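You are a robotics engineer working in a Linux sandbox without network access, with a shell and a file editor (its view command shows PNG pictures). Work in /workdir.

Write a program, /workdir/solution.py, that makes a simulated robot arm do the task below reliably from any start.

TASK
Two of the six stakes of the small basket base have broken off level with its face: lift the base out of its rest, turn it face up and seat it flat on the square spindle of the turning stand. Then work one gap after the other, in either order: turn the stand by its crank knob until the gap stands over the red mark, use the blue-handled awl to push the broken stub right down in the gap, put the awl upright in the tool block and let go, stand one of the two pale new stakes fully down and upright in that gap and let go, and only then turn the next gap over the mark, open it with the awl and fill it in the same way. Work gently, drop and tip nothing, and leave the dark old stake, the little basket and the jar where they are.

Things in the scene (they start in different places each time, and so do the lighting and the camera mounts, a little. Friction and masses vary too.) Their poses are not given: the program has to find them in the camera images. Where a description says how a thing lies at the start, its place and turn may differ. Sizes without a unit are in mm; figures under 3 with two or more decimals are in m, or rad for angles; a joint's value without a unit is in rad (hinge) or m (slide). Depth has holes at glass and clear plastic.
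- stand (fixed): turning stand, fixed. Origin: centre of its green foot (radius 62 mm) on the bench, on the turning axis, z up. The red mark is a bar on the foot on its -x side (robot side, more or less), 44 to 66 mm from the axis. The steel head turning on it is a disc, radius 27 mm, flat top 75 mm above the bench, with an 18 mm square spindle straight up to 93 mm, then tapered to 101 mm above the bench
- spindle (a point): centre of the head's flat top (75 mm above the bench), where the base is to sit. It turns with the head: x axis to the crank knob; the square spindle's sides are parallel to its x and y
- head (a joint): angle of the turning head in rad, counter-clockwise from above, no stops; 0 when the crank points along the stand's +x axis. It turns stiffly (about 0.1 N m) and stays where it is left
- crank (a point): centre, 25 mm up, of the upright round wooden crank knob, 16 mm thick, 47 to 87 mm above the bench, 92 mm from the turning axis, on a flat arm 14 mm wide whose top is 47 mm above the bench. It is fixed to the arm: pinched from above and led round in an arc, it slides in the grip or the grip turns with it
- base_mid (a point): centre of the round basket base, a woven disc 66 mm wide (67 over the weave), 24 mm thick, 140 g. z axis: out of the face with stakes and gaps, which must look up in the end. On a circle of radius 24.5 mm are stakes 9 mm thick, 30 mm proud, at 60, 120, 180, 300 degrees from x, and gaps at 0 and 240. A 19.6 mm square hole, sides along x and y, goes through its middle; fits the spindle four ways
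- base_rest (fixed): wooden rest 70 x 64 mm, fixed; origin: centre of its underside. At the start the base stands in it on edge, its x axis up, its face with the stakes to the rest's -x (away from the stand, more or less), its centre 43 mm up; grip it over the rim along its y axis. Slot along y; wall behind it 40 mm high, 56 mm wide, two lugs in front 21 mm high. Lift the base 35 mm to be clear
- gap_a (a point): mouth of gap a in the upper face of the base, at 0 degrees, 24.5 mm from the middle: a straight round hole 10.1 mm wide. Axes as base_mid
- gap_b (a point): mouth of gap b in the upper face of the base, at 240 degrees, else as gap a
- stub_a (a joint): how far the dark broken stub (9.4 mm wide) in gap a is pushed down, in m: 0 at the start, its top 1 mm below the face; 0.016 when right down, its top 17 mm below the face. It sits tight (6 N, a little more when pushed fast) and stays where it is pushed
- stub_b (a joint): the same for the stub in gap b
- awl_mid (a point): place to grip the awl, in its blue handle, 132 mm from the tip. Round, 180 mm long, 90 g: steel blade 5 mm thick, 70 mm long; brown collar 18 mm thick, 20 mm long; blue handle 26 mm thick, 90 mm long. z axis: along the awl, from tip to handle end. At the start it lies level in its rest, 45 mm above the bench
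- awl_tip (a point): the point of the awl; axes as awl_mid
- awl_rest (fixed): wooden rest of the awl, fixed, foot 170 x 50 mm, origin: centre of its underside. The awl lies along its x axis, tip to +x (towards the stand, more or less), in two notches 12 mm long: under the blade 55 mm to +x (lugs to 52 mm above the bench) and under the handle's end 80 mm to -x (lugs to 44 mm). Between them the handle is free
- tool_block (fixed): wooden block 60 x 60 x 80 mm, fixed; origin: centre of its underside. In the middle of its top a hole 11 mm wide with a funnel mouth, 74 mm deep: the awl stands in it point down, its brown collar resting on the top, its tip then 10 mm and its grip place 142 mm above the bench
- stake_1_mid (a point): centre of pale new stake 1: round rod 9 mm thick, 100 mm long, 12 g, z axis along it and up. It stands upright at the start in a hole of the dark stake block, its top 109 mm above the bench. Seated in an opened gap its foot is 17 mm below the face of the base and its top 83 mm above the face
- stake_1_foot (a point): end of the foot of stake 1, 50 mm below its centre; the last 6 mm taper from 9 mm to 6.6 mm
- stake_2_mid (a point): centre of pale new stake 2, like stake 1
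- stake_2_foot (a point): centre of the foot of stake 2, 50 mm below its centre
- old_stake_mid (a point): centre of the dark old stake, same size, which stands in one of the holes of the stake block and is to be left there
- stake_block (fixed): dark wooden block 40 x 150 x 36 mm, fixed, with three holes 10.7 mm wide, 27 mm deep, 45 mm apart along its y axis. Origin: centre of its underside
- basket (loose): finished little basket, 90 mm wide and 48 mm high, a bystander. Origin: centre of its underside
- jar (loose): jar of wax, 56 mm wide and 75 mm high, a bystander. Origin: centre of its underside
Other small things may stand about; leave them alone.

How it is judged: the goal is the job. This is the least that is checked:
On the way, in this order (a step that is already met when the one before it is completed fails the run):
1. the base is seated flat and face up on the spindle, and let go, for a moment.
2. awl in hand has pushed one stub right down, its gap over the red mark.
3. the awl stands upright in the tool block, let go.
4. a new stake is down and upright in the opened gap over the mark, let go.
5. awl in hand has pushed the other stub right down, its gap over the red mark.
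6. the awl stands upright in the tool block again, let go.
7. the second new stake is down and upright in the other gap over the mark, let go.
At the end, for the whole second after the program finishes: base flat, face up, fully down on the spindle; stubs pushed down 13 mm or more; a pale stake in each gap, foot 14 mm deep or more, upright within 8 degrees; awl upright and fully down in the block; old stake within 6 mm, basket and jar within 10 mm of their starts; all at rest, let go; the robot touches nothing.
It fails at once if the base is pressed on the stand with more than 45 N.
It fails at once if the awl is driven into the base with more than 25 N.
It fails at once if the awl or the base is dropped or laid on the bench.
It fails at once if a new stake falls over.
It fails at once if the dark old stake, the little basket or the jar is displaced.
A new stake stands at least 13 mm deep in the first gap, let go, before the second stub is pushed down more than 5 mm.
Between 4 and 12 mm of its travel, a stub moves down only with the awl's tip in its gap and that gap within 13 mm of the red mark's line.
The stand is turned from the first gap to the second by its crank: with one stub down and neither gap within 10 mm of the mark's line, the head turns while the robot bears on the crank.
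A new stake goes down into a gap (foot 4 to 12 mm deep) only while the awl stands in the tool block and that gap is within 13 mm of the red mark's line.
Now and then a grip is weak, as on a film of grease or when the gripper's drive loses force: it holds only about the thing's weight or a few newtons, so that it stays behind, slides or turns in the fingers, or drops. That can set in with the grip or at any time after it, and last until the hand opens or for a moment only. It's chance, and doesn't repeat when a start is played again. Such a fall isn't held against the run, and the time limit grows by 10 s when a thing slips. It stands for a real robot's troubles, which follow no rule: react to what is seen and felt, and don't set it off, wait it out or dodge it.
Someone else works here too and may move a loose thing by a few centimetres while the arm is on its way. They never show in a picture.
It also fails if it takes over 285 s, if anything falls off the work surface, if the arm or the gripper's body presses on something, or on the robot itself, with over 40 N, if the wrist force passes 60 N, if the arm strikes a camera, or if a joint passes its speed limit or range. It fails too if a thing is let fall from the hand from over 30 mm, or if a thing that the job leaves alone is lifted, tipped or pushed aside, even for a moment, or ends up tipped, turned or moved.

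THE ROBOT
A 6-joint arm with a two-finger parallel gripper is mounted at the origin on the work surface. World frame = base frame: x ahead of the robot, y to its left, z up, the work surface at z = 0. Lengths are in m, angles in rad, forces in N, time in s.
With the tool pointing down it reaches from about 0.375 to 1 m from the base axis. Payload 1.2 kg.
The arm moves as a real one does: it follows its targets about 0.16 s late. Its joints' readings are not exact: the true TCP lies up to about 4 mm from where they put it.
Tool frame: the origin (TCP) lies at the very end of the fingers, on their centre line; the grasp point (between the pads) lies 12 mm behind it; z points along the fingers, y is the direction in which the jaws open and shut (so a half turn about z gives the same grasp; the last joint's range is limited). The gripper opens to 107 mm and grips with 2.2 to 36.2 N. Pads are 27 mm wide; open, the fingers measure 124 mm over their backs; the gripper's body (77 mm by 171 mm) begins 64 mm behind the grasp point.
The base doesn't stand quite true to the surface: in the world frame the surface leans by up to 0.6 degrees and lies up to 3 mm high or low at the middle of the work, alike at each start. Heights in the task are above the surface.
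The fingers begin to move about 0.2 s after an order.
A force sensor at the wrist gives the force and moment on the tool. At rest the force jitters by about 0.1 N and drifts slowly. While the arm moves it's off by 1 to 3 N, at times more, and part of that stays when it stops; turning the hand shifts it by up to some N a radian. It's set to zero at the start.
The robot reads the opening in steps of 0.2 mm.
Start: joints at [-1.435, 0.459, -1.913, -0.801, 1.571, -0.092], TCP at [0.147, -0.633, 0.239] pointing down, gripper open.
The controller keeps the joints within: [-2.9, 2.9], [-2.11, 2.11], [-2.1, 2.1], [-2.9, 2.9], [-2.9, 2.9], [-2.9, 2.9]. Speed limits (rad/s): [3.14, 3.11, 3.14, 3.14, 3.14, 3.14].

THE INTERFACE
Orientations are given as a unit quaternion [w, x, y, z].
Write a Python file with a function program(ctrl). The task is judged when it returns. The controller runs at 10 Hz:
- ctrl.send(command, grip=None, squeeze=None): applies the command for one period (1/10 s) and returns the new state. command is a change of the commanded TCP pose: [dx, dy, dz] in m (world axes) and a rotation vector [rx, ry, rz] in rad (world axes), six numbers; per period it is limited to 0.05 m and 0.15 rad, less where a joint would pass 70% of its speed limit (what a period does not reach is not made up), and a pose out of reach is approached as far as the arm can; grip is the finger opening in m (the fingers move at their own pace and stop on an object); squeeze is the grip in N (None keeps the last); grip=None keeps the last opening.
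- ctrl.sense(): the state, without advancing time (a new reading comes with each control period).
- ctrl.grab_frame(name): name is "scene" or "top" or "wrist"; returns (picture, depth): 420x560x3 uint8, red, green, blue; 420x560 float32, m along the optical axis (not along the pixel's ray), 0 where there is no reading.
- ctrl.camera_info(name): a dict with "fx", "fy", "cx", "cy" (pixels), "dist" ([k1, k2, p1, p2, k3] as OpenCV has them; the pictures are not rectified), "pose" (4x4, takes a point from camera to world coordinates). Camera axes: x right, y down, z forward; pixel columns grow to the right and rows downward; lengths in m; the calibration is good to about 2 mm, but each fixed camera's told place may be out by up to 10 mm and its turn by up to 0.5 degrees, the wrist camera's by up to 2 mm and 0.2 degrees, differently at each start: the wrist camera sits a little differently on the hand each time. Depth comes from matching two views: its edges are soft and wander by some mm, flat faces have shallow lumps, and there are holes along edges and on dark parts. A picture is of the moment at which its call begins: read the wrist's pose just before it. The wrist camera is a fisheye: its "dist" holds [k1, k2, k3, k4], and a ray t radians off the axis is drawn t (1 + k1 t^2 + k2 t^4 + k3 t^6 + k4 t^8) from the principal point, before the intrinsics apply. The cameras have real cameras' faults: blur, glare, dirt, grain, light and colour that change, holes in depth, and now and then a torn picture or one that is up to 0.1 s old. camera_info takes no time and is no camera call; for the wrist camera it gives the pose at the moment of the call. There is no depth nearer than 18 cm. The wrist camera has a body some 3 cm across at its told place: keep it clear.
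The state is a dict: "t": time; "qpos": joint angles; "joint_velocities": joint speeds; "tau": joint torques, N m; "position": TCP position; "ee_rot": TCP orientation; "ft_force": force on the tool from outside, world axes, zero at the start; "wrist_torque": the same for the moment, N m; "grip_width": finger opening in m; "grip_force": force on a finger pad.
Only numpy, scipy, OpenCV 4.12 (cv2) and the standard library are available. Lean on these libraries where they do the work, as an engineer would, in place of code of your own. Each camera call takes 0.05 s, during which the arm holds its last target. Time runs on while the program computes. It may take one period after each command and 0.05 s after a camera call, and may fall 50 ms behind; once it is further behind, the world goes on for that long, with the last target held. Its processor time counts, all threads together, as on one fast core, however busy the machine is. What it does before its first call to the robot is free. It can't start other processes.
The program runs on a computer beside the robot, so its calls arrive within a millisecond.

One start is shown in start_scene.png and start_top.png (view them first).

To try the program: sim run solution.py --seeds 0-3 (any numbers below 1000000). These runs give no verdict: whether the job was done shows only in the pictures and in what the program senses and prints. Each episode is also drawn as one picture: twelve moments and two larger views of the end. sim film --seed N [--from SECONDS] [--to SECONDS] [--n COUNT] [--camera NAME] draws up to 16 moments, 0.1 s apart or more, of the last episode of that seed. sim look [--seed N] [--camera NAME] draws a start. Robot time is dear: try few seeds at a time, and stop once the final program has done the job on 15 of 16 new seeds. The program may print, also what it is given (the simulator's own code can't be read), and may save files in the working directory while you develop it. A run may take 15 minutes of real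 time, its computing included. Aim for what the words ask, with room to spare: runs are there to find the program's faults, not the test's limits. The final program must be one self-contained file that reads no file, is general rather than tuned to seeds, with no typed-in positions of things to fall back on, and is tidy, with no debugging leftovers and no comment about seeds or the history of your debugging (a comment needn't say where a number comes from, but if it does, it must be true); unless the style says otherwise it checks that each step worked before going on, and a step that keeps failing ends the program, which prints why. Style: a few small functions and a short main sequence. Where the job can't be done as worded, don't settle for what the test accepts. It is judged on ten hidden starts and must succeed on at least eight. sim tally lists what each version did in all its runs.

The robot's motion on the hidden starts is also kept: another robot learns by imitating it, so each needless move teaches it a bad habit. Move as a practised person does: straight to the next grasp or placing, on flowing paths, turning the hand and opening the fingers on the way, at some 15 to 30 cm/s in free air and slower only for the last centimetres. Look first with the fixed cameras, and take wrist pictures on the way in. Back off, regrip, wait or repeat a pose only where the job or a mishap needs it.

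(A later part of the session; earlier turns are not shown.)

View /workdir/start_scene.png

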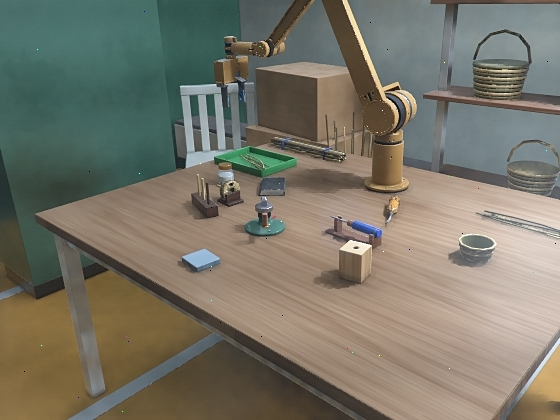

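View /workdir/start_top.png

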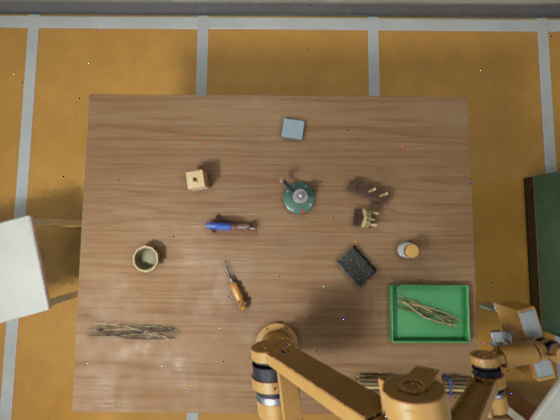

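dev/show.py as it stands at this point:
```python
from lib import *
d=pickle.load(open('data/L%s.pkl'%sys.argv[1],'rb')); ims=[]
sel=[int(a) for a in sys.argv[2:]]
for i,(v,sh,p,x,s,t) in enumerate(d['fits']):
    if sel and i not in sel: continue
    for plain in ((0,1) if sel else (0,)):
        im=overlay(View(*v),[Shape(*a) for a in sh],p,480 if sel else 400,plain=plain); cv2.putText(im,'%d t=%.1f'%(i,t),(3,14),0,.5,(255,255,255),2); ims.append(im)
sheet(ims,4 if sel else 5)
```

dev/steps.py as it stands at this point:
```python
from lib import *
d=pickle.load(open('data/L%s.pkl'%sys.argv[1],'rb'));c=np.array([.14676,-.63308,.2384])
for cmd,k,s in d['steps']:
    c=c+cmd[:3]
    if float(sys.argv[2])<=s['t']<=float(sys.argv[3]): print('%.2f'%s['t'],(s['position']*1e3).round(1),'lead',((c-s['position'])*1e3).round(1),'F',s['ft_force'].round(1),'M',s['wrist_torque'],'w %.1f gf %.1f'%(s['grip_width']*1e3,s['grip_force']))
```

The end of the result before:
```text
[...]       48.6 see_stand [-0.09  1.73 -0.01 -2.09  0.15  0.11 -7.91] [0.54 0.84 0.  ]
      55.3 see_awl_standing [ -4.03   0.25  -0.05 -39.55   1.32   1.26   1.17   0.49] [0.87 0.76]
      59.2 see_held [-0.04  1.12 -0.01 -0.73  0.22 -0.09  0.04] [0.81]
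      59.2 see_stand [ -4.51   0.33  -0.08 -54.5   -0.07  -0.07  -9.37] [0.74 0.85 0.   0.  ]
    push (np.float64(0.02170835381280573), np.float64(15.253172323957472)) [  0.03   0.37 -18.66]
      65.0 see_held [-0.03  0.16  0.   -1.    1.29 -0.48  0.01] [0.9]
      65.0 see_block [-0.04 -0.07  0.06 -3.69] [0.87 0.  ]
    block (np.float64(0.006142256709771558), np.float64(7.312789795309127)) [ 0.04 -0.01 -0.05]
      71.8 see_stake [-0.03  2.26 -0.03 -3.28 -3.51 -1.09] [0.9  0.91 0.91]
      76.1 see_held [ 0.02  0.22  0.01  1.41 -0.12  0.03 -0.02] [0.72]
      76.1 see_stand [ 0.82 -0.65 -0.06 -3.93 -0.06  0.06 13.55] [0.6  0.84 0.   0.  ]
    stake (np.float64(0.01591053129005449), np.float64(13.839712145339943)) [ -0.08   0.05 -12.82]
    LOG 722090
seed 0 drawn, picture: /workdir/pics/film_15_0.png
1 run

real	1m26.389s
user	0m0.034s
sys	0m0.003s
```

```bash
cd /workdir; python3 dev/show.py 722090; python3 dev/steps.py 722090 11 13.8; echo;  python3 dev/steps.py 722090 17.2 19.5; echo; python3 dev/steps.py 722090 28 31; echo; python3 dev/steps.py 722090 44.3 46.5; echo; python3 dev/steps.py 722090 77 79.5
```

View /workdir/pics/a.png

View /workdir/pics/film_15_0.png

```text
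11.01 [572.9  65.6 115.1] lead [-1.4 -0.2 -6.7] F [ 0.6 -1.  -0.7] M [-0.66  0.51 -0.02] w 65.7 gf 30.0
11.11 [571.9  65.4 110.4] lead [-0.6 -0.  -4.8] F [ 0.3 -1.3 -1.1] M [-0.66  0.51 -0.02] w 65.7 gf 30.0
11.21 [571.3  65.3 106.9] lead [-0.1  0.1 -2.8] F [ 0.2 -0.3 -1.3] M [-0.67  0.5  -0.02] w 65.7 gf 30.0
11.31 [571.2  65.3 105. ] lead [ 0.   0.1 -0.9] F [ 0.2 -1.1 -0.9] M [-0.66  0.51 -0.03] w 65.7 gf 30.0
11.41 [571.2  65.3 104.3] lead [-0.1  0.1 -2.2] F [ 0.6 -1.2 -0.8] M [-0.65  0.49 -0.01] w 65.7 gf 30.0
11.51 [571.3  65.3 103.2] lead [-0.2  0.2 -3.2] F [ 0.6 -0.9 -1. ] M [-0.65  0.5  -0.01] w 65.7 gf 30.0
11.61 [571.3  65.3 101.4] lead [-0.1  0.2 -3.3] F [ 0.2 -1.  -0.6] M [-0.65  0.48 -0.02] w 65.7 gf 30.0
11.71 [571.2  65.3  99.2] lead [-0.1  0.2 -3.1] F [ 0.4 -1.  -0.3] M [-0.67  0.49 -0.02] w 65.7 gf 30.0
11.81 [571.1  65.4  97.1] lead [-0.   0.2 -3.1] F [ 0.4 -1.  -0.6] M [-0.66  0.49 -0.02] w 65.7 gf 30.0
11.91 [571.1  65.4  95.2] lead [-0.1  0.2 -3.1] F [ 0.8 -1.  -0.2] M [-0.64  0.5  -0.03] w 65.7 gf 30.0
12.01 [571.1  65.4  93.2] lead [-0.1  0.3 -3.1] F [ 0.6 -1.3 -1.2] M [-0.66  0.5  -0.03] w 65.7 gf 30.0
12.11 [571.1  65.4  91.2] lead [-0.1  0.3 -3.1] F [ 0.7 -1.  -0.6] M [-0.65  0.49 -0.03] w 65.7 gf 30.0
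12.21 [571.   65.4  89.2] lead [-0.1  0.3 -3.1] F [ 0.3 -1.1 -0.3] M [-0.66  0.5  -0.02] w 65.7 gf 30.0
12.31 [571.   65.4  87.2] lead [-0.1  0.3 -3.1] F [ 0.4 -0.8 -0.5] M [-0.65  0.49 -0.02] w 65.7 gf 30.0
12.41 [571.   65.4  85.2] lead [-0.1  0.3 -3.1] F [-0.  -0.5 -0.8] M [-0.66  0.5  -0.01] w 65.7 gf 30.0
12.51 [571.   65.4  83.2] lead [-0.1  0.4 -3.1] F [ 0.5 -0.2 -0.9] M [-0.66  0.49 -0.03] w 65.7 gf 30.0
12.61 [571.   65.4  81.2] lead [-0.1  0.4 -3.1] F [ 0.4 -0.5 -0.5] M [-0.65  0.5  -0.02] w 65.7 gf 30.0
12.71 [570.9  65.5  79.2] lead [-0.1  0.4 -3.1] F [ 0.5 -1.1 -0.5] M [-0.66  0.49 -0.02] w 65.7 gf 30.0
12.81 [570.8  66.1  78.8] lead [-0.  -0.2 -4.7] F [-0.  -3.6 14.2] M [ 0.66 -1.01 -0.26] w 65.7 gf 30.0
12.91 [571.   66.5  78.8] lead [-0.1 -0.7 -4. ] F [-1.4 -5.7 20.8] M [ 1.29 -1.56 -0.28] w 65.7 gf 30.0
13.01 [571.   66.5  78.8] lead [-0.2 -0.7 -4. ] F [-1.8 -5.5 21.1] M [ 1.32 -1.49 -0.19] w 65.7 gf 30.0
13.11 [571.   66.5  78.8] lead [-0.2 -0.7 -4. ] F [-2.1 -5.3 20.8] M [ 1.32 -1.46 -0.18] w 65.7 gf 30.0
13.21 [571.3  65.5  75.8] lead [-0.4  0.3 -1. ] F [ 0.7 -1.1  1.1] M [-0.46  0.34 -0.02] w 78.8 gf 0.0
13.31 [570.8  65.6  74.7] lead [-0.   0.1 -0. ] F [ 0.6 -1.   0.9] M [-0.45  0.33 -0.03] w 86.8 gf 0.0
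13.41 [570.8  65.6  74.6] lead [0.  0.1 0.1] F [ 0.4 -1.2  1. ] M [-0.45  0.32 -0.03] w 87.9 gf 0.0
13.51 [570.8  65.7  74.6] lead [0.  0.1 0.1] F [ 0.4 -0.9  1.1] M [-0.45  0.33 -0.02] w 87.9 gf 0.0
13.61 [570.7  65.7  74.6] lead [-1.5 -1.9  1.6] F [ 0.6 -0.7  1. ] M [-0.45  0.33 -0.04] w 87.9 gf 0.0
13.71 [569.4  64.9  75. ] lead [-3.4 -5.2  4.1] F [ 0.4 -0.7  0.9] M [-0.44  0.32 -0.03] w 87.9 gf 0.0

17.26 [620.6 132.   60.4] lead [ 0.1  0.  -0.5] F [ 0.7 -0.3  0.3] M [-0.06  0.03 -0.  ] w 33.9 gf 0.0
17.36 [620.8 131.9  60.3] lead [-0.1  0.1 -0.4] F [ 0.7 -0.2  1. ] M [-0.09 -0.16 -0.01] w 21.1 gf 1.0
17.46 [620.9 132.   60.2] lead [-0.2  0.  -0.3] F [0.7 0.1 0.7] M [0.04 0.05 0.01] w 15.8 gf 6.1
17.56 [620.9 131.9  60.2] lead [-0.2  0.1 -0.3] F [ 0.7 -0.3  0.8] M [0.03 0.05 0.01] w 15.8 gf 6.0
17.66 [620.9 131.9  60.2] lead [ 1.9 -1.9 -0.3] F [1.  1.3 1.4] M [ 0.21 -0.05  0.04] w 15.8 gf 6.0
17.76 [622.2 131.   60.2] lead [ 4.5 -5.  -0.3] F [1.3 1.3 0.2] M [ 0.24 -0.14  0.09] w 15.8 gf 6.0
17.86 [625.5 128.3  60.2] lead [ 6.7 -8.7 -0.3] F [3.3 3.3 0.1] M [ 0.48 -0.33  0.06] w 15.8 gf 6.0
17.96 [630.6 123.6  60.1] lead [  8.4 -13.   -0.2] F [3.7 5.8 1. ] M [ 0.81 -0.62  0.05] w 15.8 gf 6.0
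18.06 [637.  116.6  60. ] lead [  7.5 -15.7  -0.1] F [ 6.3  5.5 -0.2] M [ 1.05 -1.01  0.02] w 15.8 gf 6.0
18.16 [643.5 107.8  59.9] lead [  5.4 -17.3  -0. ] F [ 8.8  5.4 -1. ] M [ 1.19 -1.5   0.02] w 15.8 gf 6.0
18.26 [648.9  97.7  59.9] lead [  3.2 -18.    0.1] F [10.   4.6 -0.8] M [ 1.04 -1.64  0.01] w 15.8 gf 6.0
18.36 [652.8  86.8  59.8] lead [  1.  -18.1   0.1] F [11.   3.6  0.9] M [ 0.83 -1.76 -0.  ] w 15.8 gf 6.0
18.46 [655.1  75.4  59.8] lead [ -0.9 -17.9   0.1] F [10.7  2.  -1.2] M [ 0.6  -1.84  0.  ] w 15.8 gf 6.0
18.56 [656.5  63.8  59.7] lead [ -2.5 -14.9   0.2] F [9.5 0.8 3.2] M [ 0.34 -1.84 -0.  ] w 15.8 gf 6.0
18.66 [656.8  53.8  59.6] lead [ -3.2 -10.4   0.3] F [11.  -0.7  0.3] M [ 0.13 -1.76 -0.01] w 15.8 gf 6.0
18.76 [656.3  46.3  59.5] lead [-3.2 -5.8  0.4] F [ 9.6 -1.5  1.5] M [ 0.01 -1.59 -0.02] w 15.8 gf 6.0
18.86 [655.8  41.9  59.5] lead [-2.6 -1.4  0.4] F [ 9.1 -0.8  0.4] M [-0.05 -1.47 -0.03] w 15.8 gf 6.0
18.96 [655.5  40.2  59.5] lead [-2.3  0.3  0.4] F [ 8.8 -1.8  0.8] M [-0.09 -1.44 -0.02] w 15.8 gf 6.0
19.06 [655.4  39.8  59.5] lead [-2.3  0.8  0.4] F [ 8.6 -2.2  1.2] M [-0.12 -1.43 -0.  ] w 15.8 gf 6.0
19.16 [655.4  39.7  59.5] lead [-2.2  0.8  0.4] F [ 8.7 -2.2  1.1] M [-0.15 -1.44  0.01] w 15.8 gf 6.0
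19.26 [655.4  39.7  59.5] lead [-2.2  0.9  0.4] F [ 8.7 -2.1  0.9] M [-0.15 -1.44 -0.  ] w 15.8 gf 6.0
19.36 [655.4  39.7  59.5] lead [-2.2  0.9  0.4] F [ 8.5 -2.2  0.6] M [-0.15 -1.44 -0.  ] w 15.8 gf 6.0
19.46 [655.4  39.7  59.5] lead [-2.2  0.9  0.4] F [ 8.7 -2.1  1.2] M [-0.15 -1.43  0.  ] w 15.8 gf 6.0

28.06 [550.5  53.3 229.4] lead [ 0.1  0.1 -6.7] F [ 0.5 -1.9  0.8] M [ 0.3   0.57 -0.02] w 25.4 gf 30.0
28.16 [550.5  53.3 224.8] lead [ 0.1  0.2 -4.8] F [ 0.4 -1.6 -0. ] M [ 0.3   0.6  -0.02] w 25.4 gf 30.0
28.26 [550.6  53.3 221.5] lead [ 0.   0.2 -2.9] F [-0.6 -1.4 -0.2] M [ 0.29  0.58 -0.03] w 25.4 gf 30.0
28.36 [550.6  53.3 219.6] lead [ 0.   0.2 -1. ] F [ 0.2 -1.5  0.5] M [ 0.29  0.58 -0.03] w 25.4 gf 30.0
28.46 [550.6  53.4 218.9] lead [-0.   0.2 -1.8] F [-0.1 -1.5  0.3] M [ 0.28  0.57 -0.03] w 25.4 gf 30.0
28.56 [550.7  53.4 218.1] lead [-0.1  0.2 -2.5] F [-0.1 -2.   0.3] M [ 0.29  0.57 -0.03] w 25.4 gf 30.0
28.66 [550.7  53.3 216.7] lead [-0.1  0.2 -2.6] F [ 0.  -1.8  4.2] M [ 0.03  0.13 -0.03] w 25.4 gf 30.0
28.76 [551.1  53.2 215.9] lead [-0.5  0.3 -3.2] F [-0.8 -1.6  6.6] M [-0.19 -0.08 -0.09] w 25.4 gf 30.0
28.86 [551.   53.2 214.5] lead [-0.5  0.4 -2.9] F [-0.7 -1.4  6.5] M [-0.15 -0.1  -0.07] w 25.4 gf 30.0
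28.96 [551.   53.2 213.2] lead [-0.5  0.4 -2.7] F [-0.5 -1.3  6.5] M [-0.16 -0.1  -0.07] w 25.4 gf 30.0
29.06 [551.   53.2 212.1] lead [-0.4  0.4 -2.7] F [-0.7 -1.3  6.7] M [-0.15 -0.08 -0.07] w 25.4 gf 30.0
29.16 [551.1  53.2 211. ] lead [-0.5  0.4 -2.7] F [-0.  -2.   6.6] M [-0.14 -0.09 -0.07] w 25.4 gf 30.0
29.26 [551.   53.2 209.9] lead [-0.5  0.4 -2.7] F [-0.9 -1.5  6.3] M [-0.14 -0.08 -0.06] w 25.4 gf 30.0
29.36 [551.1  53.2 208.8] lead [-0.5  0.4 -2.7] F [-0.7 -1.8  6.5] M [-0.15 -0.09 -0.07] w 25.4 gf 30.0
29.46 [551.1  53.2 207.7] lead [-0.5  0.4 -2.7] F [-0.9 -1.2  6.4] M [-0.14 -0.08 -0.06] w 25.4 gf 30.0
29.56 [551.1  53.2 206.5] lead [-0.5  0.4 -2.7] F [-0.8 -1.3  6. ] M [-0.13 -0.07 -0.05] w 25.4 gf 30.0
29.66 [551.   53.2 205.4] lead [-0.5  0.5 -2.7] F [-0.5 -1.6  6. ] M [-0.13 -0.08 -0.06] w 25.4 gf 30.0
29.76 [551.   53.2 204.3] lead [-0.5  0.5 -2.7] F [-0.7 -1.   6.7] M [-0.13 -0.07 -0.06] w 25.4 gf 30.0
29.86 [551.1  53.2 203.1] lead [-0.5  0.5 -2.7] F [-0.4 -1.1  6.4] M [-0.13 -0.08 -0.05] w 25.4 gf 30.0
29.96 [551.1  53.2 202. ] lead [-0.5  0.5 -2.7] F [-0.4 -1.1  6.2] M [-0.12 -0.08 -0.05] w 25.4 gf 30.0
30.06 [551.1  53.2 200.8] lead [-0.5  0.5 -2.7] F [-0.6 -1.4  6.6] M [-0.12 -0.07 -0.05] w 25.4 gf 30.0
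30.16 [551.2  53.1 200. ] lead [-0.7  0.6 -3. ] F [-1.1 -1.3 10.4] M [-0.42 -0.52 -0.08] w 25.4 gf 30.0
30.26 [551.5  53.  199.7] lead [-1.   0.8 -3.3] F [-1.7 -0.9 13.6] M [-0.65 -0.86 -0.11] w 25.4 gf 30.0
30.36 [551.7  52.9 199.4] lead [-1.2  0.9 -3.2] F [-2.2 -1.5 15.8] M [-0.82 -1.08 -0.14] w 25.4 gf 30.0
30.46 [551.8  52.9 199.2] lead [-1.2  0.9 -0.2] F [-2.1 -1.2 15.8] M [-0.79 -1.02 -0.14] w 25.4 gf 30.0
30.56 [551.3  53.1 199.4] lead [-0.8  0.6  5.3] F [-1.  -1.4  8.9] M [-0.25 -0.38 -0.02] w 25.4 gf 30.0
30.66 [550.   53.2 201.3] lead [ 0.6  0.4 12.1] F [-0.1 -2.  -0.1] M [ 0.31  0.62 -0.04] w 25.4 gf 30.0
30.76 [549.9  53.2 208.1] lead [ 0.7  0.2 16.8] F [-0.3 -1.2 -0.1] M [ 0.3   0.61 -0.03] w 25.4 gf 30.0
30.86 [550.4  53.3 218.8] lead [ 0.2 -0.  17.5] F [-0.6 -1.2  0.1] M [ 0.3   0.59 -0.03] w 25.4 gf 30.0
30.96 [550.7  53.4 230.9] lead [ 1.3  2.3 18.7] F [-0.6 -2.2  1.3] M [ 0.3   0.58 -0.05] w 25.4 gf 30.0

44.31 [543.9  58.5 175.9] lead [ 0.   0.1 -5.1] F [ 0.9 -1.3  0.2] M [-0.04  0.05  0.  ] w 7.6 gf 15.0
44.41 [543.9  58.5 172.5] lead [ 0.   0.1 -3.1] F [ 0.1 -1.5 -0.4] M [-0.03  0.05  0.  ] w 7.6 gf 15.0
44.51 [543.9  58.5 170.4] lead [ 0.   0.1 -1.1] F [ 1.  -1.4 -0.1] M [-0.03  0.06  0.01] w 7.6 gf 15.0
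44.61 [543.9  58.5 169.7] lead [-0.   0.1 -1.8] F [ 0.7 -1.9  0.5] M [-0.04  0.04  0.01] w 7.6 gf 15.0
44.71 [544.   58.5 168.7] lead [-0.1  0.1 -2.4] F [ 0.6 -1.9  0.1] M [-0.03  0.05  0.01] w 7.6 gf 15.0
44.81 [543.9  58.5 167.3] lead [-0.1  0.1 -2.5] F [ 0.6 -1.5  0. ] M [-0.04  0.03  0.01] w 7.6 gf 15.0
44.91 [543.9  58.5 165.7] lead [-0.1  0.1 -2.4] F [ 1.1 -1.4  0.3] M [-0.03  0.04  0.02] w 7.6 gf 15.0
45.01 [543.9  58.5 164.2] lead [-0.   0.1 -2.3] F [ 0.9 -2.   0.4] M [-0.04  0.05  0.01] w 7.6 gf 15.0
45.11 [543.9  58.5 162.7] lead [-0.   0.2 -2.3] F [ 0.4 -1.8  0.1] M [-0.03  0.05  0.  ] w 7.6 gf 15.0
45.21 [543.9  58.5 161.2] lead [-0.   0.2 -2.3] F [ 0.6 -2.   0.4] M [-0.04  0.04  0.  ] w 7.6 gf 15.0
45.31 [543.8  58.5 159.7] lead [-0.   0.2 -2.3] F [ 0.4 -1.3 -0. ] M [-0.04  0.06  0.  ] w 7.6 gf 15.0
45.41 [543.8  58.5 158.2] lead [-0.   0.2 -2.3] F [ 0.8 -1.5  0.1] M [-0.04  0.06  0.01] w 7.6 gf 15.0
45.51 [543.8  58.5 156.7] lead [-0.   0.2 -2.3] F [ 0.4 -1.9  0.1] M [-0.03  0.04  0.01] w 7.6 gf 15.0
45.61 [543.8  58.5 155.2] lead [-0.   0.2 -2.3] F [ 0.3 -2.1 -0.1] M [-0.03  0.06  0.01] w 7.6 gf 15.0
45.71 [543.8  58.5 153.6] lead [-0.   0.2 -2.3] F [ 0.4 -1.5  0.5] M [-0.03  0.05  0.  ] w 7.6 gf 15.0
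45.81 [543.8  58.5 152.2] lead [-0.   0.2 -2.3] F [ 0.6 -1.8  0.3] M [-0.04  0.05  0.01] w 7.6 gf 15.0
45.91 [543.8  58.5 150.7] lead [-0.   0.2 -2.3] F [ 1.  -2.1  0.1] M [-0.03  0.05 -0.  ] w 7.6 gf 15.0
46.01 [543.7  58.5 149.8] lead [ 0.1  0.2 -3. ] F [ 0.9 -1.5  9.5] M [-0.06 -0.12  0.01] w 7.6 gf 15.0
46.11 [543.6  58.5 149.8] lead [ 0.1  0.2 -2.2] F [ 0.8 -1.7 12.2] M [-0.08 -0.15  0.01] w 7.6 gf 15.0
46.21 [543.7  58.5 149.8] lead [ 0.1  0.2 -2.2] F [ 0.9 -1.6 12.7] M [-0.1  -0.13  0.  ] w 7.6 gf 15.0
46.31 [543.7  58.5 149.8] lead [ 0.1  0.2 -2.2] F [ 0.9 -1.7 12.5] M [-0.1  -0.13 -0.  ] w 7.6 gf 15.0
46.41 [544.   58.5 148. ] lead [-0.2  0.2 -0.4] F [ 0.7 -1.3 -0. ] M [-0.03  0.05  0.01] w 19.5 gf 0.0

77.01 [541.6  64.8 180.5] lead [ 0.   0.1 -6.7] F [ 1.2 -0.2 -0.1] M [-0.11  0.07 -0.  ] w 7.6 gf 15.0
77.11 [541.6  64.8 176. ] lead [ 0.   0.1 -4.9] F [ 1.  -0.1  0.6] M [-0.11  0.06 -0.01] w 7.6 gf 15.0
77.21 [541.6  64.8 172.7] lead [ 0.   0.1 -3. ] F [0.8 0.2 0.5] M [-0.12  0.06  0.01] w 7.6 gf 15.0
77.31 [541.6  64.8 170.8] lead [ 0.   0.1 -1.1] F [ 0.3 -0.6  0.5] M [-0.1   0.07  0.  ] w 7.6 gf 15.0
77.41 [541.6  64.8 170. ] lead [-0.   0.1 -1.8] F [ 0.8 -0.4  0.5] M [-0.1   0.06 -0.  ] w 7.6 gf 15.0
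77.51 [541.7  64.8 169.1] lead [-0.1  0.2 -2.4] F [ 0.9 -0.8  0.5] M [-0.12  0.06  0.01] w 7.6 gf 15.0
77.61 [541.7  64.8 167.7] lead [-0.1  0.2 -2.5] F [ 0.5 -0.4  0.4] M [-0.11  0.07 -0.01] w 7.6 gf 15.0
77.71 [541.6  64.8 166.1] lead [-0.1  0.2 -2.4] F [ 0.5 -0.2  0.1] M [-0.1   0.07 -0.  ] w 7.6 gf 15.0
77.81 [541.6  64.8 164.6] lead [-0.   0.2 -2.3] F [ 0.8 -0.8  0.3] M [-0.11  0.06  0.  ] w 7.6 gf 15.0
77.91 [541.6  64.8 163. ] lead [-0.   0.2 -2.3] F [ 1.1 -1.3  0.2] M [-0.11  0.06  0.  ] w 7.6 gf 15.0
78.01 [541.6  64.8 161.5] lead [-0.   0.2 -2.3] F [ 0.7 -0.7  0.9] M [-0.1   0.05  0.  ] w 7.6 gf 15.0
78.11 [541.6  64.8 160. ] lead [-0.   0.2 -2.3] F [ 0.6 -0.4  0.9] M [-0.1   0.06  0.  ] w 7.6 gf 15.0
78.21 [541.6  64.8 158.5] lead [-0.   0.2 -2.3] F [ 0.8 -0.5  0.3] M [-0.1   0.07  0.  ] w 7.6 gf 15.0
78.31 [541.6  64.8 157. ] lead [-0.   0.2 -2.3] F [ 0.8 -0.5  0.4] M [-0.11  0.07 -0.  ] w 7.6 gf 15.0
78.41 [541.6  64.8 155.5] lead [-0.   0.2 -2.3] F [ 0.8 -0.2  0.8] M [-0.11  0.06 -0.  ] w 7.6 gf 15.0
78.51 [541.5  64.9 155. ] lead [ 0.   0.1 -3.3] F [ 1.1 -0.8 10.5] M [ 0.04 -0.21 -0.02] w 7.6 gf 15.0
78.61 [541.5  65.  154.9] lead [-0.   0.1 -2.4] F [ 1.  -0.9 14.3] M [ 0.11 -0.27 -0.  ] w 7.6 gf 15.0
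78.71 [541.5  65.  154.9] lead [-0.   0.  -2.4] F [ 0.9 -1.1 14.5] M [ 0.13 -0.24 -0.  ] w 7.6 gf 15.0
78.81 [541.5  65.  154.9] lead [-0.   0.  -2.4] F [ 0.8 -0.9 14.3] M [ 0.12 -0.24 -0.02] w 7.6 gf 15.0
78.91 [541.8  64.9 152.9] lead [-0.3  0.2 -0.5] F [ 0.9 -0.   0.2] M [-0.09  0.07  0.01] w 19.5 gf 0.0
79.01 [541.5  64.9 152.2] lead [0.  0.2 0.2] F [ 0.9 -0.3  0.8] M [-0.1   0.07  0.  ] w 23.4 gf 0.0
79.11 [541.5  64.8 152.1] lead [0.  0.2 0.3] F [ 0.8 -0.3  0.7] M [-0.11  0.06 -0.  ] w 24.0 gf 0.0
79.21 [541.5  64.8 152.2] lead [0.  0.2 0.3] F [ 0.6 -0.5  0.7] M [-0.11  0.06 -0.  ] w 24.0 gf 0.0
79.31 [541.5  64.8 152.2] lead [0.  0.2 3.1] F [ 0.9 -0.4  0.5] M [-0.11  0.06 -0.01] w 24.0 gf 0.0
79.41 [540.9  64.8 153.1] lead [0.6 0.2 7.8] F [ 1.1 -0.8  0.2] M [-0.1   0.07 -0.  ] w 24.0 gf 0.0
```

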